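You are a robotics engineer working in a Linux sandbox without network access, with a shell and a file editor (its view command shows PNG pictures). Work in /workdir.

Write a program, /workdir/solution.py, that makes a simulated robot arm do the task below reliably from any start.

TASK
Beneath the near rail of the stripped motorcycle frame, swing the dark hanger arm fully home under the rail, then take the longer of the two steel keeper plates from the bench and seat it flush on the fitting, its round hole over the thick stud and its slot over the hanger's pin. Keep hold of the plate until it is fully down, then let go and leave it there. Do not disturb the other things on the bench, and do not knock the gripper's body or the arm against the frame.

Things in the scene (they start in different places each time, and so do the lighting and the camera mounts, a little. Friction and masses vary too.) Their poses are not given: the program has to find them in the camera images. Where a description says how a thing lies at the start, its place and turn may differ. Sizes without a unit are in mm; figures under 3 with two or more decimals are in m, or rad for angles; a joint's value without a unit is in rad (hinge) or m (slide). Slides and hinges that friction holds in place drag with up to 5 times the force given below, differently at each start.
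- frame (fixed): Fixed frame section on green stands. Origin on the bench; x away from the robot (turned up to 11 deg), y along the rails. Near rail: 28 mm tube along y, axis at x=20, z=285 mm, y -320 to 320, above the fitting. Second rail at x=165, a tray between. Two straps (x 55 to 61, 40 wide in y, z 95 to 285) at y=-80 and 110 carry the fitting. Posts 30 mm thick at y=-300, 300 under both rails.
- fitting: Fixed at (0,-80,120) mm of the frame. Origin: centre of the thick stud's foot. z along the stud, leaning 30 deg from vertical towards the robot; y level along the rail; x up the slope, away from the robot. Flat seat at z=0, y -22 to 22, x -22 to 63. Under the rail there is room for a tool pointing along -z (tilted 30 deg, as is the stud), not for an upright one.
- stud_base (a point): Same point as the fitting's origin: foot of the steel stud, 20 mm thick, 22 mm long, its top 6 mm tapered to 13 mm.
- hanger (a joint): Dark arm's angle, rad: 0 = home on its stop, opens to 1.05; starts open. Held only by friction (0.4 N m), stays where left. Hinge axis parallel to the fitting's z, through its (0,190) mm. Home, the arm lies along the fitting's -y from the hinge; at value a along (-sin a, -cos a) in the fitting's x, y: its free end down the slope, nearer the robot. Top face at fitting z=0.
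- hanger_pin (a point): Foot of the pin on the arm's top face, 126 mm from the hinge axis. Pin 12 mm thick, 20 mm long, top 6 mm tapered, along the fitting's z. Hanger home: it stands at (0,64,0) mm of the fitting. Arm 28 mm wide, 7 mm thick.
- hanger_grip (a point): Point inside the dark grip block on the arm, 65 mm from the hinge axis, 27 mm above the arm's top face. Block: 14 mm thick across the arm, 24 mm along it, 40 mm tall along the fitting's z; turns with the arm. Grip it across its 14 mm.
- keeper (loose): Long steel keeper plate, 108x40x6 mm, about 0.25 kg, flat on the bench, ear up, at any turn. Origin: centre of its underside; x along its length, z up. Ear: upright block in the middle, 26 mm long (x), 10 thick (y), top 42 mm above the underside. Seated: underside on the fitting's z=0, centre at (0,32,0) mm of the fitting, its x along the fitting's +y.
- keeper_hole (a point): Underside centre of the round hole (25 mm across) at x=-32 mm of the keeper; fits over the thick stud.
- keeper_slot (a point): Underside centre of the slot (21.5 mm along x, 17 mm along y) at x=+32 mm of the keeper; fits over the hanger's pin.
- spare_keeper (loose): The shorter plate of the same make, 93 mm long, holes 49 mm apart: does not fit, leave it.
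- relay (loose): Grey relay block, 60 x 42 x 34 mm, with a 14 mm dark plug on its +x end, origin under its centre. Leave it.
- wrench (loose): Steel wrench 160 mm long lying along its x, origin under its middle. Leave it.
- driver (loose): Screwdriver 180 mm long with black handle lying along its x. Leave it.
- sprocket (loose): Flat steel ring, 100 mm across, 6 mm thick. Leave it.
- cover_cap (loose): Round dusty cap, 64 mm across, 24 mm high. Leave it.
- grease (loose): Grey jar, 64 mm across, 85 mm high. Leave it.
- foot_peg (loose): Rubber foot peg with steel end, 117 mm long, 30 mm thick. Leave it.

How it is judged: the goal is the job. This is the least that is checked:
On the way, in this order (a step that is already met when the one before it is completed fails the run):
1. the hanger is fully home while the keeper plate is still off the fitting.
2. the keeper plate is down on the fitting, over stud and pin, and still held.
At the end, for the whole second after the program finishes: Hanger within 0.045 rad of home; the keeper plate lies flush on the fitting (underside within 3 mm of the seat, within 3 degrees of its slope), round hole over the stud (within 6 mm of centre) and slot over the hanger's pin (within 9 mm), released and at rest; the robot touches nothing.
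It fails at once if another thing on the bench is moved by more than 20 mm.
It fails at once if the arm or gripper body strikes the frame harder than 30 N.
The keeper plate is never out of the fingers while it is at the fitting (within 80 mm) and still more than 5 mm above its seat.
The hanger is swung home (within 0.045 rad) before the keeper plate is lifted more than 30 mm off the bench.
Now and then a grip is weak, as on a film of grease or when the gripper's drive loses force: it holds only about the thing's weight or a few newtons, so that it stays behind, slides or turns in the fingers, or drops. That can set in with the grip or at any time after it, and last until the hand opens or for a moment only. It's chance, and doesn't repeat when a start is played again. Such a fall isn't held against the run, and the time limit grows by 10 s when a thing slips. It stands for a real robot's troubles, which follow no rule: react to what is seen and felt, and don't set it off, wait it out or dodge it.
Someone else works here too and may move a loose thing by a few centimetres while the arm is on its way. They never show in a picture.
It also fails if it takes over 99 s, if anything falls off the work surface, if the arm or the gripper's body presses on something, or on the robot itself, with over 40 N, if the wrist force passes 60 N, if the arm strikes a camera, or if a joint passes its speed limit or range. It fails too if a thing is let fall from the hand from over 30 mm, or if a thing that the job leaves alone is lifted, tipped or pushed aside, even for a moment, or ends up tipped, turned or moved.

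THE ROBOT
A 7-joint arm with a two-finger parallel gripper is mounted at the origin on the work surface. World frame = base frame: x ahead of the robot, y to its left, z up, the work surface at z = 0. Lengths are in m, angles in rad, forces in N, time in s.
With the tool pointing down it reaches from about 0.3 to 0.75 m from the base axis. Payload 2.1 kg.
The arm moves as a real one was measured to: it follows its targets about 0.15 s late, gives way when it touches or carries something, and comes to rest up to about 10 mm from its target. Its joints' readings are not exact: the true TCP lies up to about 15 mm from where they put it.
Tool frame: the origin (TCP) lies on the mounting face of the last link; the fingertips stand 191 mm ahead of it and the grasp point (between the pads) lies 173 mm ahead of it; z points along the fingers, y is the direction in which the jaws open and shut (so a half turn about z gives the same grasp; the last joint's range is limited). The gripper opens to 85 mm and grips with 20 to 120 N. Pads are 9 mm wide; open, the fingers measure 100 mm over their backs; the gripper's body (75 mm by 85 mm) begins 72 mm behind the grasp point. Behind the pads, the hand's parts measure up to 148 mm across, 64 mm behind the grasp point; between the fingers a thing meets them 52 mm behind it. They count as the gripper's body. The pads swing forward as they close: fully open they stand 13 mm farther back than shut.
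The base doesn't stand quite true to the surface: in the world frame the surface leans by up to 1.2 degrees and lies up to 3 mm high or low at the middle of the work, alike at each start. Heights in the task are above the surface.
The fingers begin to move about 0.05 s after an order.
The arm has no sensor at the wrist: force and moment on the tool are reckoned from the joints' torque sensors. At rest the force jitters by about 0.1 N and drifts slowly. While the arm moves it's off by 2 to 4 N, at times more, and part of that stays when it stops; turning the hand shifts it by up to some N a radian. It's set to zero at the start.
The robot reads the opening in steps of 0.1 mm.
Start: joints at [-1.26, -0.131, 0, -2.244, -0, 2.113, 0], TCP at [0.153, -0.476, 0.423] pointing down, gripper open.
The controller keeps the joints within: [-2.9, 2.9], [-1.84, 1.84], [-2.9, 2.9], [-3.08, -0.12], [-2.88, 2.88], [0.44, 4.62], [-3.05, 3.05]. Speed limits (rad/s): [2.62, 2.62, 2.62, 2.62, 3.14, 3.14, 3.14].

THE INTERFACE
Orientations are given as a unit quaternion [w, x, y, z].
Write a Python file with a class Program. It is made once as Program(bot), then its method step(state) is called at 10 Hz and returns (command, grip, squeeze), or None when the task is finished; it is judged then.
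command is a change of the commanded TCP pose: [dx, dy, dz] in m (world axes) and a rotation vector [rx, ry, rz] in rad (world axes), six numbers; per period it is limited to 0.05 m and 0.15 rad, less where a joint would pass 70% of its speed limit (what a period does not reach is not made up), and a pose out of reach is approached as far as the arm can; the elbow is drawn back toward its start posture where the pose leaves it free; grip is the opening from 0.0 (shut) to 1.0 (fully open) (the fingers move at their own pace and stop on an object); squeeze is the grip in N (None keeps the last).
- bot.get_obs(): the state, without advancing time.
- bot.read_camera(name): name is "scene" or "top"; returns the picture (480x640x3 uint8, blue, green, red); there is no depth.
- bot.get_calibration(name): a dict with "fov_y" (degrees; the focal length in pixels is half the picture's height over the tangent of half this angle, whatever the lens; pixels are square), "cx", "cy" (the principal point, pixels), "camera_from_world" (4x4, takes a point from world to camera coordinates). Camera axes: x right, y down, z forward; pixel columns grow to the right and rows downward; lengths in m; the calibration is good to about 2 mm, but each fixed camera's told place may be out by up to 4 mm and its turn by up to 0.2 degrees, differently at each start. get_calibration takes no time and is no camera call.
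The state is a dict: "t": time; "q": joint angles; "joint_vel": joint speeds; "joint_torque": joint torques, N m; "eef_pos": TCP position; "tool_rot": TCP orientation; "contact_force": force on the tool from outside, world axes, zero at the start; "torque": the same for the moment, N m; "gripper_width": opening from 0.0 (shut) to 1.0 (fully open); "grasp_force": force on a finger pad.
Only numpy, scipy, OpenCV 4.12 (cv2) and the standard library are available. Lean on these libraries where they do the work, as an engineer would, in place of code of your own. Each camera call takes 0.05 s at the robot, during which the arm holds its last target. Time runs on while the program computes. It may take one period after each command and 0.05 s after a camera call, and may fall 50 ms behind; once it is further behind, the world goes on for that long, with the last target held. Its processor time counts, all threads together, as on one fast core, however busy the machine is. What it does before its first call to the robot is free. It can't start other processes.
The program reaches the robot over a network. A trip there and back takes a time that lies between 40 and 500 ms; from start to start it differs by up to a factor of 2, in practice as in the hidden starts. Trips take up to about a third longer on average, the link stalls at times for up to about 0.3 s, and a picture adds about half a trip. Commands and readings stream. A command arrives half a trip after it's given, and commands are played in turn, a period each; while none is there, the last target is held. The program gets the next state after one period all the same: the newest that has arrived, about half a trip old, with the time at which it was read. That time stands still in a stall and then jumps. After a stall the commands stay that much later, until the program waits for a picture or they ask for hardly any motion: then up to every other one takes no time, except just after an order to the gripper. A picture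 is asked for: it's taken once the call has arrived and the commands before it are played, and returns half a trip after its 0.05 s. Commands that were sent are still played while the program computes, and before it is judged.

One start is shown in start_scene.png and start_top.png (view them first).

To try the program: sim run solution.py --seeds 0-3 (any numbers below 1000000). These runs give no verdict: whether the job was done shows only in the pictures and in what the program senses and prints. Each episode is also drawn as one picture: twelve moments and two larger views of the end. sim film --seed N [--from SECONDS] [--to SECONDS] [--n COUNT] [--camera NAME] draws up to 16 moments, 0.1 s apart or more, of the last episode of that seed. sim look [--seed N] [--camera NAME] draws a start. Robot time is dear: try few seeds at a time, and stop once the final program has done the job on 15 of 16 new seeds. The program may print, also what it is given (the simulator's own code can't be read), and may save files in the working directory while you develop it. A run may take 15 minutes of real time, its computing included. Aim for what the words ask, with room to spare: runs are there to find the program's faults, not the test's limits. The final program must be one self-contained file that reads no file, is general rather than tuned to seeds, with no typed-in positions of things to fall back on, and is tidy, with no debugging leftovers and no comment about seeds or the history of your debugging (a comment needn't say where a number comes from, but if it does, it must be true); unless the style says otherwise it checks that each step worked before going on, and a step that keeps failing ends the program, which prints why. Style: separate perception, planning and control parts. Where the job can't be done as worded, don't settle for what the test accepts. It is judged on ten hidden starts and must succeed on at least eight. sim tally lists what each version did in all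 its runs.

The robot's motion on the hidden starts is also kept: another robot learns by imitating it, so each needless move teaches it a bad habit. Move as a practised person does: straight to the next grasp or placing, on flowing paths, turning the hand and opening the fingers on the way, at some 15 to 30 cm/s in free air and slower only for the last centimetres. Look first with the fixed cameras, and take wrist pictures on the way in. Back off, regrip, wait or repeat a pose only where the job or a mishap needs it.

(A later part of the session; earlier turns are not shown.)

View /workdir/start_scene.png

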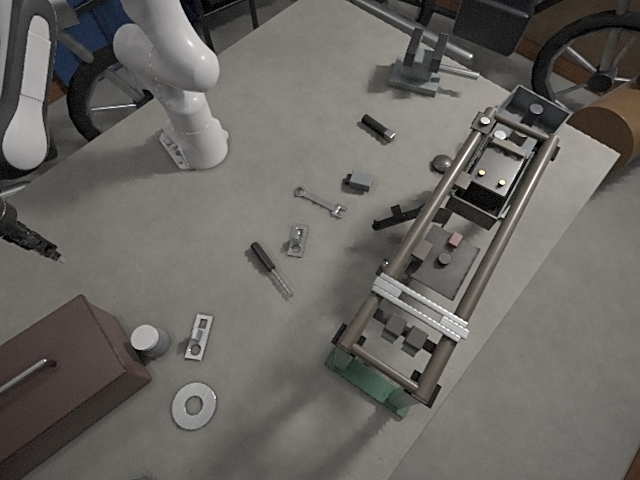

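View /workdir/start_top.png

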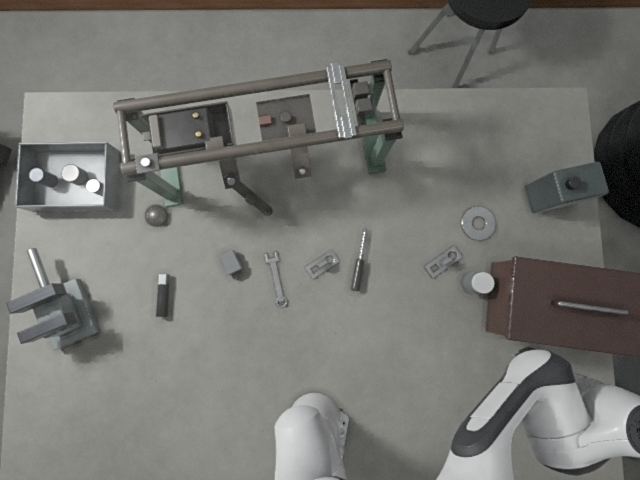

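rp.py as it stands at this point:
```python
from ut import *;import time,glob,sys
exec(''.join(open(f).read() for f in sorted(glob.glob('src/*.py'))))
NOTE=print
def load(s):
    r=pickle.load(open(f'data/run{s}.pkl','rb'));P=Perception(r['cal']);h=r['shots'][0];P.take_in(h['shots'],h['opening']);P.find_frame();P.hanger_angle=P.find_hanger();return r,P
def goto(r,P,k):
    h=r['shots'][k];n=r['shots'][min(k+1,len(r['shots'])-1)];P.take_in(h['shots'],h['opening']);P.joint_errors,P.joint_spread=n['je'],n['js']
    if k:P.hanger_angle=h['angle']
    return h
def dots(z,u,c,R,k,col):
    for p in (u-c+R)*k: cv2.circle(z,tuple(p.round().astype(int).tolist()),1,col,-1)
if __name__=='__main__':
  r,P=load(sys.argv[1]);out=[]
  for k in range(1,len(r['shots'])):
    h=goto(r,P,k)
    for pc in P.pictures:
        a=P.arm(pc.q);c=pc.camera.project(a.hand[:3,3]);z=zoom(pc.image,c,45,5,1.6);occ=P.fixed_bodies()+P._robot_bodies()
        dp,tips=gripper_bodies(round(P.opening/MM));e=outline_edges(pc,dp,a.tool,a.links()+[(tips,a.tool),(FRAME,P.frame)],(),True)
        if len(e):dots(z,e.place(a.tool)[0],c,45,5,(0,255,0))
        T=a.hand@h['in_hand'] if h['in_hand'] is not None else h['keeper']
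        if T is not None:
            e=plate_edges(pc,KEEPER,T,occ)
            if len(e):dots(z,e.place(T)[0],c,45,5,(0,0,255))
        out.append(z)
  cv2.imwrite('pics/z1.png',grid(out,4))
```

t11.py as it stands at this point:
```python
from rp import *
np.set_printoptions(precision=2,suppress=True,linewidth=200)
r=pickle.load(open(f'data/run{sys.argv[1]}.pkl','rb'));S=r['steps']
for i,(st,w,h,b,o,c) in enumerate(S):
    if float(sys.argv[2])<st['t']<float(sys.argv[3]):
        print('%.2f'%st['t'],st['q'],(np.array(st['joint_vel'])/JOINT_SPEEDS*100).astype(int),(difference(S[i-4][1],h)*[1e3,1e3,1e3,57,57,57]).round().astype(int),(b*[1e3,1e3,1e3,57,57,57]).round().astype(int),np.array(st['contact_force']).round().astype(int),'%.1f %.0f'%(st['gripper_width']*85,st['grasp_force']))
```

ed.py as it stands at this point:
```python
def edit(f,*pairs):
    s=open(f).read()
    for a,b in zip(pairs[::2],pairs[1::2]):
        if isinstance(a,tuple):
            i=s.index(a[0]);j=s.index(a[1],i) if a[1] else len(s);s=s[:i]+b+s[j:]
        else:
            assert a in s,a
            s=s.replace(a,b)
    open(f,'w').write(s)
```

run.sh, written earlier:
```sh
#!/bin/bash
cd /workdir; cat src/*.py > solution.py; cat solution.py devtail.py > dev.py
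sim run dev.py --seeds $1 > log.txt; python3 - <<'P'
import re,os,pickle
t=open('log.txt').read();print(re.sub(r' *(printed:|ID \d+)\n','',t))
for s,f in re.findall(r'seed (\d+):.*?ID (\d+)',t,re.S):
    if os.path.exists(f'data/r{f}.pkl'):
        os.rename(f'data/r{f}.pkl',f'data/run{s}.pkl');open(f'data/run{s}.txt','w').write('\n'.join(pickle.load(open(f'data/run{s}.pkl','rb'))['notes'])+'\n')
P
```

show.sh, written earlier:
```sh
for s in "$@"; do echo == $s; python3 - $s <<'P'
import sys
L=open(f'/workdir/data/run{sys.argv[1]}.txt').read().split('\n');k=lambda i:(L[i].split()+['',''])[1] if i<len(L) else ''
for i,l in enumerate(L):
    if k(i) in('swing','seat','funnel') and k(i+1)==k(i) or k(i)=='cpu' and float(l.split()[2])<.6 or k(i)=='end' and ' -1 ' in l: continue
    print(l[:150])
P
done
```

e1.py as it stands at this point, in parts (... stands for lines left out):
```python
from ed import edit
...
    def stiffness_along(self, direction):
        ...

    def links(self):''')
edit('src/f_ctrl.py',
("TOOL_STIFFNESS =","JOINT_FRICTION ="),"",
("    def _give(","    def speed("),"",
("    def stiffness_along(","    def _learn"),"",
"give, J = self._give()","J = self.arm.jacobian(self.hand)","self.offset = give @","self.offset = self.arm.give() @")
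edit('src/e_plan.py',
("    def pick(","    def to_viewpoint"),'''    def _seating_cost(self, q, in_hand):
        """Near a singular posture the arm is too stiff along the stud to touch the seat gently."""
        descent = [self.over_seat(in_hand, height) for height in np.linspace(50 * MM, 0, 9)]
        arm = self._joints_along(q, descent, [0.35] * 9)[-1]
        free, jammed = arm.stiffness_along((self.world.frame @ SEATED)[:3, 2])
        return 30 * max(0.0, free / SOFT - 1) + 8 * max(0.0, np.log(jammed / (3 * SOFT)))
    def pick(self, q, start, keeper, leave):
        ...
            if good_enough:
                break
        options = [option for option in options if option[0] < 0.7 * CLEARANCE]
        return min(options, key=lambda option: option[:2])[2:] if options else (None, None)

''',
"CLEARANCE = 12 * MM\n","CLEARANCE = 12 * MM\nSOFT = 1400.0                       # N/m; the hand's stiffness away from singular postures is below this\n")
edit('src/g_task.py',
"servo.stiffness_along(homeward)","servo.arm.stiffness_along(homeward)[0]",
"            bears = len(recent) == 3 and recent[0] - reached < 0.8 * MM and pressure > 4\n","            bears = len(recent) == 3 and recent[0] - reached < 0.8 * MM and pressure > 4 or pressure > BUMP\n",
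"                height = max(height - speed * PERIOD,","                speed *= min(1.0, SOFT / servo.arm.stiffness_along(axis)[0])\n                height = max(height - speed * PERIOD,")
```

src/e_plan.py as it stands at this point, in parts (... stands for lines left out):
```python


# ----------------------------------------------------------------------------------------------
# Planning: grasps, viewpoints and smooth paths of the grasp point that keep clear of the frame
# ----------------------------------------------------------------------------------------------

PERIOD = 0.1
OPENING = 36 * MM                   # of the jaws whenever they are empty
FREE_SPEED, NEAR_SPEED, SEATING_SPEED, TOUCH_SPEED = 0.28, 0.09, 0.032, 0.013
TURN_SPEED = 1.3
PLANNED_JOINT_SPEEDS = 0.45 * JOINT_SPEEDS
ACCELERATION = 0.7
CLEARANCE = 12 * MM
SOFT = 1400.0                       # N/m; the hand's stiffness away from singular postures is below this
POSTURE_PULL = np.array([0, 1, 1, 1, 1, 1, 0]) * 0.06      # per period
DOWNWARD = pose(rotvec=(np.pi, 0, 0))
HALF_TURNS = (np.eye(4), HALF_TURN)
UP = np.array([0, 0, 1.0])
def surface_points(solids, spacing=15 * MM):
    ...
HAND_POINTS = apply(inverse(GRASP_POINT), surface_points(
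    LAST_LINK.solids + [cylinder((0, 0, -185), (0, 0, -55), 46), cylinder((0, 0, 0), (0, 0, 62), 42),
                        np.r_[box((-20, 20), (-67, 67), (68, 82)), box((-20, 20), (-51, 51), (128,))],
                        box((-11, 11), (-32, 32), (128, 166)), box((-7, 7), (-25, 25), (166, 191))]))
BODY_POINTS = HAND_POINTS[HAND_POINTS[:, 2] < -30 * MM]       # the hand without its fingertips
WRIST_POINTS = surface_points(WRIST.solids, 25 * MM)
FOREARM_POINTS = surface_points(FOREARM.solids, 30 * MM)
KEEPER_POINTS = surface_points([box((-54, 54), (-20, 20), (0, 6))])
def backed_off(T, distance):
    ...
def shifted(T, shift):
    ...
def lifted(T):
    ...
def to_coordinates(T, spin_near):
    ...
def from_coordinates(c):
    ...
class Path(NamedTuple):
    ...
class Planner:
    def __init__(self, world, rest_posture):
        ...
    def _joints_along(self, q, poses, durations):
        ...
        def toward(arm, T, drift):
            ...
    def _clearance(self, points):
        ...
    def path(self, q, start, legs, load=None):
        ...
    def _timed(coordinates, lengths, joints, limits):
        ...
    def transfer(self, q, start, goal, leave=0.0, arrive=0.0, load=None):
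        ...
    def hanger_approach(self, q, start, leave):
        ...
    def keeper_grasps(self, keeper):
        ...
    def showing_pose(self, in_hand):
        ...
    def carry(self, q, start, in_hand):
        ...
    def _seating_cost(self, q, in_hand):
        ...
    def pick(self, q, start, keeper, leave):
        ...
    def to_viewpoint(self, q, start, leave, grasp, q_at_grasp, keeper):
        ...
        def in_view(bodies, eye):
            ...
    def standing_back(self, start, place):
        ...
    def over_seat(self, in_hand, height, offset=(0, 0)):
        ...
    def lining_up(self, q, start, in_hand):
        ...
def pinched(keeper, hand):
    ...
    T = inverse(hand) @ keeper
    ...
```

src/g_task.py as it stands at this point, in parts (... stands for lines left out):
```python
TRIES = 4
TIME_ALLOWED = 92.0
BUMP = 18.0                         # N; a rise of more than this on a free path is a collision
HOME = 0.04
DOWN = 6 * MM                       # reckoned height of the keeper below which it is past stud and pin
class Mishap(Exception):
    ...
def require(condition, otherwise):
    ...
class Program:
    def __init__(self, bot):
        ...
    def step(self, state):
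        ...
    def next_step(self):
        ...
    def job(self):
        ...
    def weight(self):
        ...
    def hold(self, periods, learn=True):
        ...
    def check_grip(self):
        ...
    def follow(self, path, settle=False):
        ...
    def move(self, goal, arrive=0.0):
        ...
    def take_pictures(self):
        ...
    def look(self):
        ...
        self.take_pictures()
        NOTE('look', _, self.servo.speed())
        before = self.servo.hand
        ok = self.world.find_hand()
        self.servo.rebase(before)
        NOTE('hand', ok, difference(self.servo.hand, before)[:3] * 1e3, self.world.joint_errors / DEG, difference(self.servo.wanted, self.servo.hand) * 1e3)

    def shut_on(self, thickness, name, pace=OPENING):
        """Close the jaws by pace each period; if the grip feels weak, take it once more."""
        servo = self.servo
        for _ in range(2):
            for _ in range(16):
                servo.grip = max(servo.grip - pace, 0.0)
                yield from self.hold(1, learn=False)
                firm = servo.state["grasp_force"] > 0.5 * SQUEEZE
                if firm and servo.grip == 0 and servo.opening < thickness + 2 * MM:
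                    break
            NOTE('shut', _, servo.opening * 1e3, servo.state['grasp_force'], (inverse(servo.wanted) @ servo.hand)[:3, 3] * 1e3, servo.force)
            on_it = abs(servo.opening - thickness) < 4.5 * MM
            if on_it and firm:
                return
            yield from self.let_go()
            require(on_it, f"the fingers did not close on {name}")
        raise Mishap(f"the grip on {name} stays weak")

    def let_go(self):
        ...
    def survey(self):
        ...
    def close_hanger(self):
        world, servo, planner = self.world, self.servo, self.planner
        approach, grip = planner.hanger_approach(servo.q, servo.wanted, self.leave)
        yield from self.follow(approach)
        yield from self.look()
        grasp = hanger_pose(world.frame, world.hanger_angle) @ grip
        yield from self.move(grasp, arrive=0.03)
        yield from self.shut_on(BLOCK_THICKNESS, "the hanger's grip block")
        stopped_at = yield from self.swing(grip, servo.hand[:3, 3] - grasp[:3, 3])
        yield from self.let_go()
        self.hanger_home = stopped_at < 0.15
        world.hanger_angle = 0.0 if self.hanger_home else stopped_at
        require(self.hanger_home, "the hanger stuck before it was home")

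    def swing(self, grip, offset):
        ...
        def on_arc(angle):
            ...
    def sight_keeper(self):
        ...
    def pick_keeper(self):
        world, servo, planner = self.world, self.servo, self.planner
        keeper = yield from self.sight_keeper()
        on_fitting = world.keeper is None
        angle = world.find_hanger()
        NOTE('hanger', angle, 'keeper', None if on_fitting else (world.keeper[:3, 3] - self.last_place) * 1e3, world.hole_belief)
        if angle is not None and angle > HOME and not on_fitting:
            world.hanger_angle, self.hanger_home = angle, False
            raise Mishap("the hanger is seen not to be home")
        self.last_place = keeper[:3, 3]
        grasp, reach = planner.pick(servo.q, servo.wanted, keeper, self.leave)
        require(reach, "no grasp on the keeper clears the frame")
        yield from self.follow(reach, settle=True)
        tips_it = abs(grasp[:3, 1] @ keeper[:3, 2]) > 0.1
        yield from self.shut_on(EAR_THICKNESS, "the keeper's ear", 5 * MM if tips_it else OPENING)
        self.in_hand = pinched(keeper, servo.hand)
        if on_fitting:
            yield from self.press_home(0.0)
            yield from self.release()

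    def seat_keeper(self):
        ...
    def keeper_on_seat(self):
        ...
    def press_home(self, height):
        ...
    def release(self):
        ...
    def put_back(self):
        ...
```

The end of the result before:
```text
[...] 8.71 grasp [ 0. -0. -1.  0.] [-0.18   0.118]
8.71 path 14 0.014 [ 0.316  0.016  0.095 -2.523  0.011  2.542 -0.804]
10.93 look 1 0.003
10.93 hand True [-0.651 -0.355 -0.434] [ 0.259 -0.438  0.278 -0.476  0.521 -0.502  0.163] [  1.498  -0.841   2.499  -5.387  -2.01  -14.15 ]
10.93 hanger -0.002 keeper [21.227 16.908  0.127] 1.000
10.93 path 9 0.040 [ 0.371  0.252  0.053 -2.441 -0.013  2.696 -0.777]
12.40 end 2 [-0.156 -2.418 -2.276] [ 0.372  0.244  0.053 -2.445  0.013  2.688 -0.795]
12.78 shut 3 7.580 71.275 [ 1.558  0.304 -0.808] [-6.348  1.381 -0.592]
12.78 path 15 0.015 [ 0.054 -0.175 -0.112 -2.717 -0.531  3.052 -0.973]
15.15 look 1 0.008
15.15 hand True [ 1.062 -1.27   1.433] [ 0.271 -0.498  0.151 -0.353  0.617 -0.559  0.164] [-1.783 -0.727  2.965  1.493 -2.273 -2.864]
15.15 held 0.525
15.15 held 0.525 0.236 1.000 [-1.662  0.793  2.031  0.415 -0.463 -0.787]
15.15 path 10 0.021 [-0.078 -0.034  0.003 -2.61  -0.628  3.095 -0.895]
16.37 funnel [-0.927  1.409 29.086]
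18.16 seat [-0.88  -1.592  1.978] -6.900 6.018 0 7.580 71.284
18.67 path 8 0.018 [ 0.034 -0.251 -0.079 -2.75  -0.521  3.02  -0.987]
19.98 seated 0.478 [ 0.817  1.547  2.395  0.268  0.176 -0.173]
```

```bash
cd /workdir && cat > t12.py <<'E'
from rp import *
out=[]
for s in sys.argv[1:]:
    r,P=load(s);h=goto(r,P,1);print(s,P.hanger_angle,P.find_hanger())
    for pc in P.pictures:
        a=P.arm(pc.q);c=pc.camera.project(apply(a.hand,[0,0,-0.01]));z=zoom(pc.image,c,50,5,1.6)
        dp,tips=gripper_bodies(round(P.opening/MM));e=outline_edges(pc,dp,a.tool,a.links()+[(tips,a.tool),(FRAME,P.frame)],(),True)
        dots(z,e.place(a.tool)[0],c,50,5,(0,255,0))
        T=hanger_pose(P.frame,P.hanger_angle);e=outline_edges(pc,HANGER,T,[(FRAME,P.frame)]+P._robot_bodies(),(),True,3*MM)
        if len(e):dots(z,e.place(T)[0],c,50,5,(0,0,255))
        out.append(z)
cv2.imwrite('pics/z1.png',grid(out,4))
E
python3 t12.py 22 108 21 23; python3 t11.py 22 5.5 7.5
```

View /workdir/pics/z1.png

```text
22 0.6877617074701059 0.6886838853920664
108 0.5689326616402799 0.5737147293359337
21 0.7764899302725284 0.7767568968195474
23 0.7815176766991664 0.783795886865501
5.60 [-0.26  0.11  0.5  -2.29 -0.64  2.55 -0.12] [  7   7 -11   2  -9   2   4] [2 4 0 0 0 0] [ 0 -1  2 -1  0  0] [1 0 3] 36.0 0
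5.71 [-0.23  0.14  0.46 -2.28 -0.68  2.57 -0.1 ] [  7  12 -11   3 -10   4   5] [ 4  6 -1  1  0  0] [ 0 -1  2 -1  0  0] [ 1 -1  1] 36.0 0
5.80 [-0.22  0.17  0.44 -2.27 -0.71  2.58 -0.09] [  7  12 -10   4  -7   4   4] [ 5  5 -2  0 -1  0] [ 1  0  2 -1  0  0] [ 2 -1  0] 36.0 0
5.89 [-0.2   0.2   0.41 -2.26 -0.73  2.59 -0.07] [  8  10 -10   4  -6   3   4] [ 4  4  0  0 -1  0] [ 2  1  2 -1  0  0] [2 0 1] 36.0 0
6.01 [-0.17  0.22  0.38 -2.25 -0.75  2.6  -0.06] [  8   7 -10   2  -5   2   3] [ 3  3  2  0 -1  0] [ 2  1  2 -1  0  0] [1 0 0] 36.0 0
6.06 [-0.16  0.23  0.37 -2.24 -0.75  2.61 -0.05] [ 8  6 -9  2 -3  3  3] [ 4  2 -2  0 -1  0] [ 3  1  3 -1 -1  0] [ 1 -1  1] 36.0 0
6.06 [-0.16  0.23  0.37 -2.24 -0.75  2.61 -0.05] [ 8  6 -9  2 -3  3  3] [ 5  1 -5  0 -1  0] [ 3  1  3 -1 -1  0] [ 1 -1  1] 36.0 0
6.31 [-0.11  0.25  0.31 -2.23 -0.76  2.63 -0.04] [ 7  0 -6  0  0  0  0] [0 0 0 0 0 0] [ 3  1  3 -1 -1  0] [1 0 1] 36.0 0
6.40 [-0.1   0.25  0.3  -2.23 -0.76  2.63 -0.04] [ 4  0 -4  0  0  0  0] [-1 -1  0  0  0  0] [ 3  1  3 -1 -1  0] [2 0 1] 36.0 0
6.51 [-0.08  0.25  0.29 -2.23 -0.76  2.63 -0.04] [ 4  0 -5  0  0  1  0] [-1 -1  0  0  0  0] [ 3  1  3 -1 -1  0] [1 0 1] 36.0 0
6.61 [-0.07  0.25  0.27 -2.23 -0.76  2.63 -0.04] [ 5  0 -5  0  0  0  0] [-2 -1  0  0  0  0] [ 3  1  3 -1 -1  0] [ 2 -1  1] 28.9 0
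6.71 [-0.06  0.25  0.26 -2.22 -0.76  2.64 -0.04] [ 4  0 -7  2  0  1  0] [-5  2 -2  0  0  0] [ 3  1  3 -1 -1  0] [ 6 -1  0] 13.9 2
6.80 [-0.04  0.25  0.24 -2.22 -0.76  2.64 -0.04] [ 5  0 -5  0  0  0  0] [-5  2 -2  1  0  0] [ 3  1  3 -1 -1  0] [-1 -4  7] 12.0 70
6.90 [-0.03  0.25  0.23 -2.22 -0.76  2.64 -0.04] [ 5  0 -5  0  0  0  0] [-5  2 -2  1  1  0] [ 3  1  3 -1 -1  0] [-3 -2  8] 12.0 70
7.01 [-0.02  0.24  0.22 -2.22 -0.76  2.64 -0.04] [ 4  0 -4  0  0  0  0] [-5  2 -2  1  1  0] [ 3  1  3 -1 -1  0] [-4 -1  8] 12.0 70
7.10 [-0.    0.24  0.21 -2.22 -0.76  2.64 -0.04] [ 4  0 -4  0  0  0  0] [-5  2 -2  1  1  0] [ 3  1  3 -1 -1  0] [-5 -1  8] 12.0 70
7.19 [ 0.01  0.24  0.19 -2.22 -0.76  2.64 -0.07] [  4   0  -4   0   0   0 -13] [ 5 -4  3 -1  0  4] [ 3  1  3 -1 -1  0] [-8  0  7] 12.0 72
7.25 [ 0.01  0.24  0.19 -2.22 -0.77  2.64 -0.09] [  4   0  -6   0  -8   1 -14] [ 9 -6  5 -4  0  7] [ 3  1  3 -1 -1  0] [-5  1  3] 12.0 72
7.41 [ 0.04  0.24  0.16 -2.22 -0.84  2.65 -0.16] [  5   0  -7   0 -18   3 -14] [ 8 -4  4 -3  0  6] [ 3  1  3 -1 -1  0] [-6  2  4] 12.0 72
```

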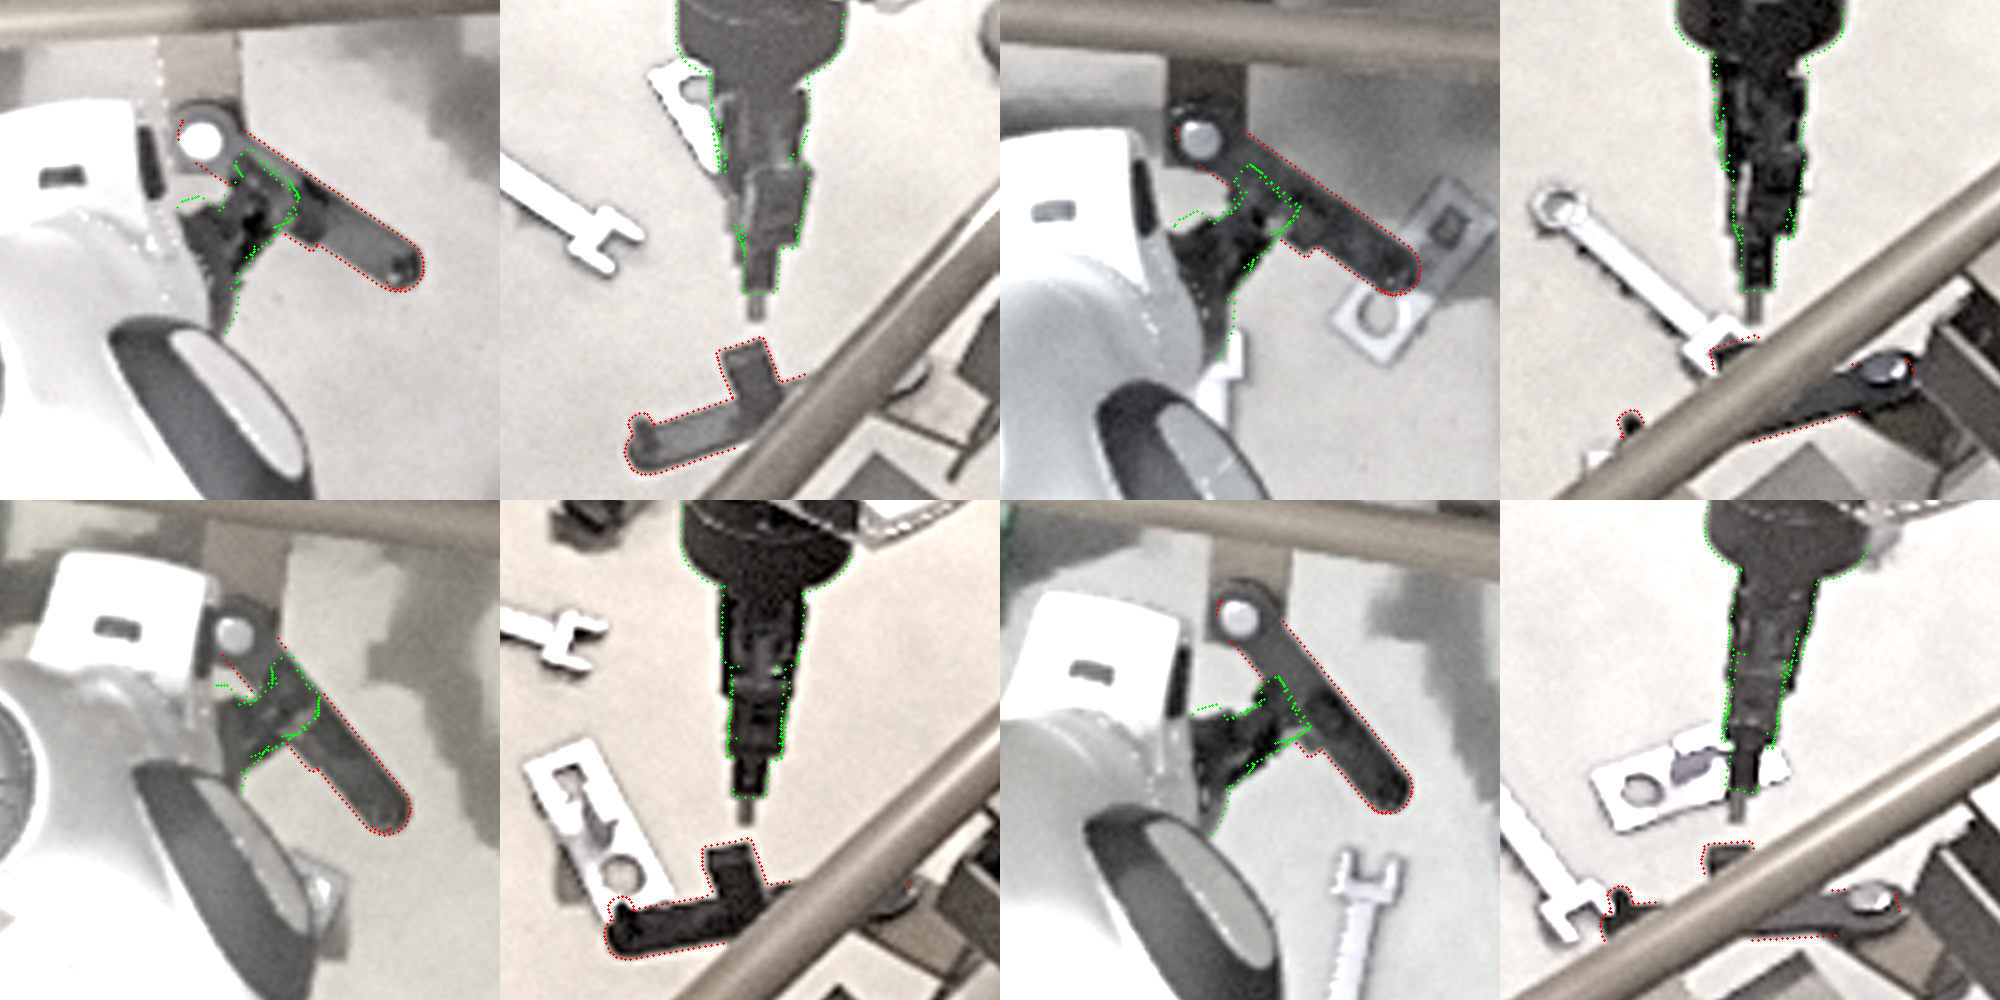

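```bash
cd /workdir && cat > t13.py <<'E'
from rp import *
import re
NOTE=lambda *a:None
for s in (0,4,7,8,9,20,21,22,23,108):
    r,P=load(s);h=r['shots'][1];je=r['shots'][2]['je']
    l=[l for l in open(f'data/run{s}.txt') if ' shut ' in l][0];t=float(l.split()[0]);off=float(re.findall(r'\[(.*?)\]',l)[0].split()[1])
    q=min(r['steps'],key=lambda x:abs(x[0]['t']-t))[0]['q'];H=ArmPose(q+je).hand;o=[]
    for m,sd in ((0,.6),(1,.6),(1,.35),(1.3,.35),(1.3,.01)):
        P.take_in(h['shots'],h['opening']);P.joint_errors=m*np.array([.2,-.6,.2,-.5,.5,-.5,-.1])*DEG;P.joint_spread=np.eye(7)*sd*DEG
        ok=P.find_hand();d=(inverse(H)@P.arm(q).hand)[:3,3]*1e3
        o.append(round((off+d[1])*np.sign(H[0,1]),1) if ok else None)
    print(s,off,o,(r['shots'][-1]['je']/DEG).round(2))
E
python3 t13.py
```

```text
0 2.622 [np.float64(2.6), np.float64(2.4), np.float64(2.1), np.float64(2.0), np.float64(-0.9)] [ 0.23 -0.45  0.32 -0.25  1.   -0.52 -0.42]
4 4.08 [np.float64(4.0), np.float64(3.7), np.float64(3.6), np.float64(3.5), np.float64(3.0)] [ 0.48 -0.66  0.   -0.77  0.24 -0.62 -0.2 ]
7 -1.48 [np.float64(1.5), np.float64(0.8), np.float64(1.0), np.float64(0.7), np.float64(1.2)] [ 0.76 -0.68 -0.31 -0.6   0.48 -0.31  0.05]
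8 -0.415 [np.float64(-0.6), np.float64(-1.4), np.float64(-0.6), np.float64(-1.0), np.float64(0.6)] [-0.07 -0.06  0.37 -0.12  0.21 -0.33 -0.25]
9 4.434 [np.float64(5.4), np.float64(5.2), np.float64(5.1), np.float64(4.9), None] [ 0.01 -0.27  0.5  -0.63  0.8  -0.32  0.06]
20 1.967 [np.float64(2.0), np.float64(1.6), np.float64(1.7), np.float64(1.6), np.float64(0.6)] [-0.03 -0.13  0.21 -0.28  0.6  -0.44 -0.23]
21 4.318 [np.float64(4.3), np.float64(3.7), np.float64(4.3), np.float64(4.3), np.float64(5.1)] [ 0.16 -0.35  0.51 -0.1   0.53 -0.76 -0.39]
22 5.384 [np.float64(5.4), np.float64(4.8), np.float64(4.9), np.float64(4.6), np.float64(4.3)] [ 0.15 -0.68  0.44 -0.82  0.56 -0.44 -0.19]
23 0.862 [np.float64(0.9), np.float64(0.7), np.float64(1.3), np.float64(1.0), np.float64(2.7)] [ 0.27 -0.5   0.15 -0.35  0.62 -0.56  0.16]
108 6.808 [np.float64(6.8), np.float64(6.0), np.float64(6.3), np.float64(6.0), np.float64(4.0)] [ 0.28 -0.77  0.05 -0.47  0.32 -0.53  0.08]
```

```bash
cd /workdir && cat > e1.py <<'E'
from ed import edit
edit('src/e_plan.py',"OPENING = 36 * MM                   # of the jaws whenever they are empty\n","OPENING = 36 * MM                   # of the empty jaws\nWIDE_OPENING = 42 * MM              # for the hanger's block\n")
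edit('src/g_task.py',"        yield from self.follow(approach)\n","        servo.grip = WIDE_OPENING\n        yield from self.follow(approach)\n","pace=OPENING","pace=STROKE","if tips_it else OPENING","if tips_it else STROKE")
E
python3 e1.py; sed -i "s/k(i)=='cpu' and/k(i) in('path','look','funnel') or k(i)=='cpu' and/; s/<.6 or/<.9 or/" show.sh; ./run.sh 24-29; ./show.sh 24 25 26 27 28 29
```

```text
seed 24: ran (20.58 s, 1.44 s of it while the program computed)
  peaks (forces smoothed over 0.04 s; joint_speed as a share of its limit): {'wrist_N': 27.73, 'joint_speed': 0.46}; upsets: ['keeper was moved 35 mm at 3.0 s']
    Done: the hanger is home and the keeper is seated.
seed 25: ran (22.16 s, 1.83 s of it while the program computed)
  peaks (forces smoothed over 0.04 s; joint_speed as a share of its limit): {'wrist_N': 27.54, 'joint_speed': 0.33}
    Done: the hanger is home and the keeper is seated.
seed 26: ran (21.34 s, 1.49 s of it while the program computed)
  peaks (forces smoothed over 0.04 s; joint_speed as a share of its limit): {'wrist_N': 31.78, 'joint_speed': 0.46}
    Done: the hanger is home and the keeper is seated.
seed 27: ran (23.82 s, 1.43 s of it while the program computed)
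  peaks (forces smoothed over 0.04 s; joint_speed as a share of its limit): {'wrist_N': 35.11, 'joint_speed': 0.45}; upsets: ['keeper was moved 32 mm at 3.3 s']
    Done: the hanger is home and the keeper is seated.
seed 28: ran (21.28 s, 1.87 s of it while the program computed)
  peaks (forces smoothed over 0.04 s; joint_speed as a share of its limit): {'wrist_N': 34.76, 'joint_speed': 0.4}
    Done: the hanger is home and the keeper is seated.
seed 29: ran (20.33 s, 3.23 s of it while the program computed)
  peaks (forces smoothed over 0.04 s; joint_speed as a share of its limit): {'wrist_N': 34.3, 'joint_speed': 0.47}
    Trying again: the keeper was not found lying ear up on the bench.
    Trying again: the keeper was not found lying ear up on the bench.
    Trying again: the keeper was not found lying ear up on the bench.
    Stopped: pick_keeper failed 4 times, last because the keeper was not found lying ear up on the bench.
seed 24 drawn, picture: /workdir/pics/film_50_24.png
seed 25 drawn, picture: /workdir/pics/film_50_25.png
seed 26 drawn, picture: /workdir/pics/film_50_26.png
seed 27 drawn, picture: /workdir/pics/film_50_27.png
seed 28 drawn, picture: /workdir/pics/film_50_28.png
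seed 29 drawn, picture: /workdir/pics/film_50_29.png
6 run

== 24
0.40 start [ 0.584  0.057 -0.003] 0.736 [ 0.478 -0.04  -0.004] 1.000
4.82 hand True [-6.377  3.252 -1.486] [ 0.426 -0.57   0.348 -0.601  0.188 -0.368 -0.255] [ -2.069  -4.273   2.703 -24.451   6.276  -3.644]
6.01 end 3 [-2.455 -1.151 -0.141] [-0.219  0.123  0.503 -2.392 -0.744  2.596  0.129]
6.41 shut 3 12.039 68.334 [1.28  3.225 0.554] [-17.95    0.652  21.116]
8.00 swing -0.029 0.065 0.028 -0.029 24.972 18.502 [ -2.129 -18.48   -3.187] [-0.147 -0.059 -1.77 ] 0.012 69.984
8.53 grasp [ 0. -0. -1.  0.] [-0.106 -0.097]
10.55 hand True [-0.784  1.075 -0.109] [ 0.526 -0.597  0.327 -0.618  0.509 -0.49  -0.262] [ -0.037  -0.336  -1.857  -4.871  18.403 -12.266]
10.55 hanger -0.000 keeper [-32.02  -14.458  -0.06 ] 1.000
12.53 end 4 [ 1.508 -2.639  0.918] [ 0.061  0.187 -0.168 -2.564  0.092  2.735 -1.776]
12.93 shut 3 7.692 70.461 [ 0.5    0.898 -0.335] [ 1.925 -0.982 -2.086]
14.74 hand True [-1.065 -0.094 -1.35 ] [ 0.378 -0.555  0.479 -0.715  0.54  -0.529 -0.106] [  0.026  -1.056   3.937  -8.691 -13.907   4.365]
14.74 held 0.548
14.74 held 0.548 0.604 1.000 [-3.516  1.219  2.712  0.607 -0.587 -0.524]
17.56 seat [-0.526 -0.661  1.478] -4.300 4.863 0 7.692 71.175
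19.18 seated 0.449 [ 0.592  1.354  1.751  0.213 -0.311 -0.231]

== 25
0.33 start [ 0.56  -0.014 -0.004] 0.728 [ 0.42  -0.248 -0.005] 0.676
4.52 hand True [-7.559  0.489 -4.893] [ 0.245 -0.348  0.179 -0.851  0.267 -0.216  0.346] [ -3.063  -3.076   2.009 -18.671  12.451  -3.694]
5.72 end 3 [-1.541 -1.465  0.412] [-0.356  0.057  0.523 -2.476 -0.725  2.63   0.122]
6.12 shut 3 11.928 68.402 [ 1.43  -0.757  0.153] [-1.741 -3.817  0.606]
7.72 swing 0.006 0.064 0.027 0.000 26.225 16.894 [  0.147 -16.901  -3.219] [-0.675  0.209 -0.452] 0.012 69.466
8.28 grasp [ 0. -0. -1.  0.] [-0.112 -0.249]
11.16 hand True [-0.056 -1.96   0.698] [ 0.299 -0.281 -0.113 -0.628  0.337 -0.364  0.192] [ -2.199  -1.148   0.956  -0.767   0.798 -11.484]
11.16 hanger 0.007 keeper [-0.107  0.03   0.   ] 1.000
12.92 end 3 [-2.422 -2.65   0.561] [-0.342  0.268 -0.176 -2.432  0.1    2.678 -0.666]
13.32 shut 3 7.580 69.963 [ 0.318 -0.625  0.287] [ 0.178 -0.618 -0.611]
15.75 hand True [-0.569 -0.062 -0.554] [ 0.242 -0.283 -0.066 -0.689  0.332 -0.378  0.086] [ -0.651   1.198   3.778 -11.303  -9.961   6.339]
15.75 held 0.402
15.75 held 0.402 0.515 1.000 [ 0.107 -0.054  0.204  0.165 -0.077  0.812]
19.17 seat [-1.976 -0.708  0.005] -6.900 4.875 0 7.580 70.564
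20.75 seated 0.422 [-1.22   1.206  1.468  0.399  0.095  0.413]

== 26
0.28 start [ 0.668  0.062 -0.003] 0.860 [ 0.507  0.033 -0.003] 0.844
4.85 hand True [-6.46   4.415 -1.008] [ 0.206 -0.461  0.415 -0.557  0.495 -0.433 -0.334] [ -0.207  -3.172   2.661 -16.85    1.879  14.744]
5.95 end 2 [-2.733 -1.211 -1.453] [-0.051  0.288  0.304 -2.163 -0.633  2.587  0.013]
6.35 shut 3 11.928 69.409 [ 1.381  3.378 -0.602] [-0.715 -2.938  2.129]
8.25 swing -0.014 0.064 0.028 -0.014 30.505 27.475 [  0.35  -27.482  -2.283] [ 0.212 -0.215 -0.733] 0.012 70.538
8.66 grasp [ 0. -0. -1.  0.] [-0.162 -0.017]
10.91 hand False [0. 0. 0.] [ 0.206 -0.461  0.415 -0.557  0.495 -0.433 -0.334] [  0.044   1.843   0.88   10.399   8.353 -11.654]
10.91 hanger 0.004 keeper [-0.472  0.223  0.004] 1.000
12.57 end 5 [-2.749 -0.966 -0.633] [ 0.118  0.294 -0.051 -2.374  0.048  2.662 -0.387]
13.07 shut 4 7.580 70.354 [-0.019  0.261 -1.577] [-0.361  0.21  -0.916]
15.55 hand True [-0.423  1.081 -0.847] [ 0.181 -0.407  0.531 -0.551  0.522 -0.523 -0.185] [-0.056 -1.332  1.393 -5.667 -7.728 -2.993]
15.55 held 0.504
15.55 held 0.504 0.284 1.000 [ 0.99   0.969  2.123  0.401 -1.641 -0.661]
18.47 seat [ 0.025 -0.514  1.858] -5.600 5.529 0 7.580 71.071
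19.99 seated 0.507 [1.19  0.974 1.986 0.464 0.118 0.248]

== 27
0.35 start [ 0.655  0.067 -0.002] 0.917 [ 0.5    0.091 -0.001] 1.000
5.16 hand True [-2.967  3.902 -1.001] [ 0.196  0.064  0.247  0.06   0.482 -0.442  0.267] [ -0.965  -2.773   3.573 -11.551   1.851  13.106]
6.27 end 3 [-3.132 -0.615  0.554] [-0.008  0.309  0.308 -2.122 -0.625  2.508  0.226]
6.67 shut 3 11.928 70.651 [ 1.165  1.536 -0.169] [-5.406  1.759  5.021]
8.77 swing -0.021 0.065 0.028 -0.021 34.483 29.940 [  1.712 -29.984  -1.284] [ 0.097 -0.251 -1.258] 0.012 69.857
9.37 grasp [ 0. -0. -1.  0.] [-0.156  0.015]
11.78 hand True [-0.379  0.33  -0.291] [ 0.158  0.094  0.326  0.069  0.481 -0.499  0.219] [  0.797  -2.106   1.202  -3.152  10.047 -12.44 ]
11.78 hanger 0.003 keeper [-26.734  17.981   0.12 ] 1.000
13.43 end 4 [ 1.595 -1.937  1.245] [ 0.217  0.252  0.011 -2.446  0.016  2.691 -1.566]
13.94 shut 4 7.580 70.573 [1.637 0.788 0.017] [-3.674  2.772 -2.752]
18.04 hand True [-0.187  0.466 -0.449] [ 0.155  0.13   0.38   0.076  0.483 -0.539  0.024] [ 0.703 -0.494  0.64  -4.544 -9.161  9.873]
18.04 held 0.549
18.04 held 0.549 0.647 1.000 [ 0.778  1.018  1.023  0.248 -0.909  0.126]
20.86 seat [-0.964 -0.72   1.547] -3.000 4.541 0 7.580 71.155
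22.47 seated 0.508 [ 0.888  1.788  1.609  0.499 -0.739 -0.429]

== 28
0.38 start [ 0.626 -0.008 -0.003] 0.483 [ 0.481  0.138 -0.001] 0.711
4.71 hand True [-5.648  6.47  -1.303] [ 0.446 -0.34   0.452 -0.456  0.221 -0.497  0.225] [ -0.282  -3.366   3.821 -21.357   0.123  11.053]
5.90 end 3 [-1.749 -1.002  0.115] [-0.198  0.235  0.376 -2.223 -0.865  2.519  0.01 ]
6.31 shut 3 12.039 70.197 [1.697 2.844 0.581] [-14.953   5.483  12.791]
7.91 swing -0.006 0.064 0.028 -0.006 32.208 30.266 [ -1.184 -30.246  -8.986] [-0.611 -0.083 -0.649] 0.012 71.045
8.41 grasp [-0. -0. -1.  0.] [-0.167  0.121]
10.75 hand True [1.124 0.031 0.96 ] [ 0.42  -0.401  0.412 -0.413  0.43  -0.41   0.122] [ 1.522  0.042  0.822 -1.506 -0.324 -7.438]
10.75 hanger 0.010 keeper [-0.003  0.113  0.001] 1.000
12.21 end 3 [-2.381 -2.842 -0.193] [ 0.224  0.274  0.053 -2.406  0.006  2.679 -0.207]
12.62 shut 3 7.580 70.412 [ 1.137 -0.985 -1.561] [-1.18   1.129 -0.981]
14.79 hand True [-0.798 -0.246 -0.378] [ 0.339 -0.464  0.462 -0.497  0.402 -0.479  0.087] [ -2.389  -0.299   3.665  -2.56  -10.449   6.907]
14.79 held 0.488
14.79 held 0.488 0.713 1.000 [ 1.019  0.92   1.264  0.305  0.43  -0.804]
18.23 seat [-0.053 -0.348  0.422] -6.900 5.224 0 7.580 71.024
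19.93 seated 0.416 [ 1.667  1.708  1.103  0.641 -0.135 -0.153]

== 29
0.36 start [ 0.588 -0.003 -0.003] 0.519 None 0.000
4.63 hand True [-2.033  0.942 -1.559] [ 0.115  0.034  0.128 -0.105 -0.112 -0.275 -0.121] [ -1.44   -3.776   2.919 -22.495   3.639  -2.044]
5.83 end 4 [-1.662 -1.051  1.789] [-0.326  0.131  0.497 -2.382 -0.876  2.6    0.01 ]
6.24 shut 3 12.039 70.123 [1.682 2.713 1.406] [-20.64    0.636  14.534]
7.82 swing 0.001 0.065 0.028 0.000 31.229 31.274 [ -8.012 -31.269  -7.723] [-0.915  0.038 -0.489] 0.012 71.541
11.07 hand True [ 0.592  3.128 -0.457] [ 0.58   0.119 -0.076 -0.036  0.319 -0.445 -0.332] [  1.827  -6.486  -1.447 -17.72   16.589 -13.73 ]
11.07 seated 0.127 [-2.972  0.33  -0.901  0.066 -0.255  0.325]
11.07 MISHAP the keeper was not found lying ear up on the bench
13.47 hand True [ 0.473 -0.79  -0.309] [ 0.438  0.216 -0.079 -0.01   0.347 -0.366 -0.402] [  0.001   1.322   1.779   5.184 -12.852  -6.16 ]
13.47 seated 0.133 [-3.318  0.377 -0.856  0.026 -0.028  0.54 ]
13.47 MISHAP the keeper was not found lying ear up on the bench
15.92 hand True [0.499 0.806 0.421] [ 0.455  0.169  0.017 -0.004  0.431 -0.366 -0.441] [ -0.226  -1.666   1.065 -11.977 -15.79    2.729]
15.92 seated 0.128 [-3.02   0.198 -0.997 -0.002 -0.06   0.058]
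15.92 MISHAP the keeper was not found lying ear up on the bench
18.38 hand True [ 0.081 -0.835 -0.413] [ 0.319  0.232  0.021 -0.013  0.436 -0.328 -0.527] [ 3.038  1.802 -0.018 10.168 -2.413 -1.46 ]
18.38 seated 0.111 [-3.169  0.274 -0.867  0.02  -0.111  0.354]
18.38 MISHAP the keeper was not found lying ear up on the bench
```

```bash
cd /workdir && cat > t14.py <<'E'
from rp import *
r,P=load(sys.argv[1]);out=[]
for k in eval(sys.argv[2]):
    h=goto(r,P,k);occ=P.fixed_bodies()+P._robot_bodies()
    C=P._plate_candidates((0.25,0.72),(-0.48,0.48),occ,8);ims=[cv2.resize(p.image,None,fx=2,fy=2,interpolation=cv2.INTER_CUBIC) for p in P.pictures]
    for n,c in enumerate(C):
        sc=[max((P._fit_plate(b,s,occ) for s in (c,c@HALF_TURN)),key=lambda f:f[0]) for b in (KEEPER,SPARE)];print(k,n,c[:2,3],[round(float(s[0]),2) for s in sc])
        for im,p in zip(ims,P.pictures):cv2.putText(im,str(n),tuple((2*p.camera.project(c[:3,3])+14).astype(int).tolist()),0,.5,(0,0,255),1)
    out+=[im[200:900,200:1100] for im in ims]
cv2.imwrite('pics/z1.png',grid(out,2))
E
python3 t14.py 29 "[0,2]"; python3 t11.py 29 5.6 6.8;python3 t11.py 24 5.8 7
```

View /workdir/pics/z1.png

```text
0 0 [0.375  0.2175] [0.51, 0.66]
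0 1 [ 0.485 -0.46 ] [0.19, 0.17]
0 2 [ 0.455  -0.4675] [0.17, 0.12]
0 3 [0.4025 0.1825] [0.07, 0.12]
0 4 [0.365 0.155] [0.09, 0.18]
0 5 [ 0.42  -0.245] [0.22, 0.18]
0 6 [ 0.5175 -0.46  ] [0.16, 0.08]
0 7 [0.3    0.4775] [0.21, 0.29]
2 0 [0.3775 0.2175] [0.46, 0.56]
2 1 [ 0.485 -0.46 ] [0.18, 0.14]
2 2 [ 0.46   -0.4775] [0.18, 0.17]
2 3 [0.365  0.1525] [0.1, 0.19]
2 4 [0.4075 0.18  ] [0.05, 0.13]
2 5 [ 0.5175 -0.46  ] [0.16, 0.09]
2 6 [ 0.3825 -0.4525] [0.16, 0.17]
2 7 [0.3    0.4775] [0.21, 0.27]
5.63 [-0.37  0.11  0.54 -2.39 -0.86  2.59  0.  ] [  8   8 -11   3  -6   1   4] [ 5  4  0  0 -1  1] [2 1 2 0 0 0] [-4 -1 -2] 42.0 0
5.74 [-0.35  0.13  0.51 -2.38 -0.87  2.6   0.01] [ 8  3 -9  2 -1  1  1] [ 3  3  2  0 -1  0] [ 2  1  2 -1  0  0] [-6 -2 -1] 42.0 0
5.83 [-0.33  0.13  0.49 -2.38 -0.87  2.61  0.01] [ 8  0 -8  1  0  1  0] [ 1  1  2  0 -1  0] [ 2  1  2 -1  0  0] [-5 -2 -2] 42.0 0
5.94 [-0.3   0.13  0.47 -2.38 -0.87  2.61  0.01] [ 8  0 -7  0  0  0  0] [ 0 -1  1  0  0  0] [ 2  1  2 -1  0  0] [-4 -1 -1] 42.0 0
6.04 [-0.28  0.13  0.45 -2.38 -0.87  2.61  0.01] [ 7  0 -7  0  0  1  0] [-1 -1  1  0  0  0] [ 2  1  2 -1  0  0] [-5 -1 -1] 39.6 0
6.14 [-0.26  0.13  0.43 -2.38 -0.87  2.61  0.02] [ 7  0 -7  0  0  0  0] [-1 -1  2  0  0  0] [ 2  1  2 -1  0  0] [-4 -2  0] 25.0 0
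6.24 [-0.25  0.13  0.41 -2.37 -0.88  2.62  0.02] [ 6 -1 -4 -1 -1  0  0] [-3  1  0  0  0  0] [ 2  1  2 -1  0  0] [-21   1  15] 12.0 70
6.34 [-0.23  0.13  0.39 -2.37 -0.88  2.62  0.02] [ 6  0 -6  0  0  0  0] [-3  1  0  0  0  0] [ 2  1  2 -1  0  0] [-10  -2   5] 12.0 70
6.42 [-0.21  0.13  0.38 -2.37 -0.88  2.62  0.02] [ 6  0 -6  0  0  0  0] [-3  1  0  1  0  0] [ 2  1  2 -1  0  0] [-11  -2   6] 12.0 71
6.53 [-0.19  0.13  0.36 -2.37 -0.88  2.62  0.01] [ 6  0 -6  0 -4  0 -8] [-4  1  0  1  0 -1] [ 2  1  2 -1  0  0] [-20  -2   9] 12.0 72
6.64 [-0.18  0.13  0.34 -2.37 -0.92  2.62 -0.03] [  6   0  -7   1 -14   0 -12] [ 3 -2  1  0  0  1] [ 2  1  2 -1  0  0] [-12  -1   4] 12.0 72
6.74 [-0.16  0.13  0.32 -2.37 -0.97  2.62 -0.07] [  6   0  -7   1 -17   0 -14] [ 4 -2  2 -1  0  2] [ 2  1  2 -1  0  0] [-7 -1 -2] 12.0 72
5.92 [-0.25  0.12  0.52 -2.39 -0.74  2.6   0.13] [  8   6 -10   2  -5   2   3] [ 4  2  0  0 -1  0] [2 1 2 0 0 0] [ 0 -2  0] 42.0 0
6.01 [-0.23  0.13  0.5  -2.38 -0.75  2.6   0.13] [ 8  2 -9  1 -2  2  1] [ 3  1  0  0 -1  0] [2 1 2 0 0 0] [ 0 -3  0] 42.0 0
6.12 [-0.2   0.14  0.47 -2.38 -0.75  2.61  0.14] [ 8  0 -8  0  0  1  0] [ 1  0  1  0 -1  0] [2 1 2 0 0 0] [ 0 -3  0] 42.0 0
6.19 [-0.19  0.14  0.46 -2.38 -0.75  2.61  0.14] [ 8  0 -7  0  0  0  0] [ 0 -1  1  0  0  0] [2 1 2 0 0 0] [ 0 -2  0] 42.0 0
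6.31 [-0.16  0.14  0.43 -2.38 -0.75  2.61  0.14] [ 7  0 -7  0  0  0  0] [-1 -1  1  0  0  0] [2 1 2 0 0 0] [ 0 -2  0] 26.2 0
6.41 [-0.15  0.14  0.41 -2.37 -0.75  2.62  0.14] [ 6 -1 -6  0 -2 -1  0] [-3  1 -1  0  0  0] [2 1 2 0 0 0] [-18   1  21] 12.0 68
6.52 [-0.13  0.13  0.39 -2.37 -0.75  2.62  0.14] [ 6  0 -6  0  0  0  0] [-3  1 -1  0  0  0] [2 1 2 0 0 0] [-5 -3  7] 12.0 70
6.62 [-0.11  0.13  0.38 -2.37 -0.75  2.62  0.14] [ 6  0 -6  0  0  0  0] [-3  1 -1  1  0  0] [2 1 2 0 0 0] [-5 -3  7] 12.0 70
6.72 [-0.09  0.13  0.36 -2.37 -0.76  2.62  0.12] [  6   0  -6   0  -5   0 -10] [-3  1 -1  1  0 -1] [2 1 2 0 0 0] [-9 -3  9] 12.0 71
6.83 [-0.07  0.13  0.34 -2.37 -0.8   2.62  0.08] [  6   0  -7   0 -14   0 -14] [ 1 -1  0  0  0  1] [2 1 2 0 0 0] [-8 -1  7] 12.0 71
6.92 [-0.06  0.13  0.32 -2.37 -0.85  2.62  0.04] [  6   0  -7   1 -17   0 -15] [ 2 -2  1  0  0  2] [2 1 2 0 0 0] [-7 -1  7] 12.0 71
```

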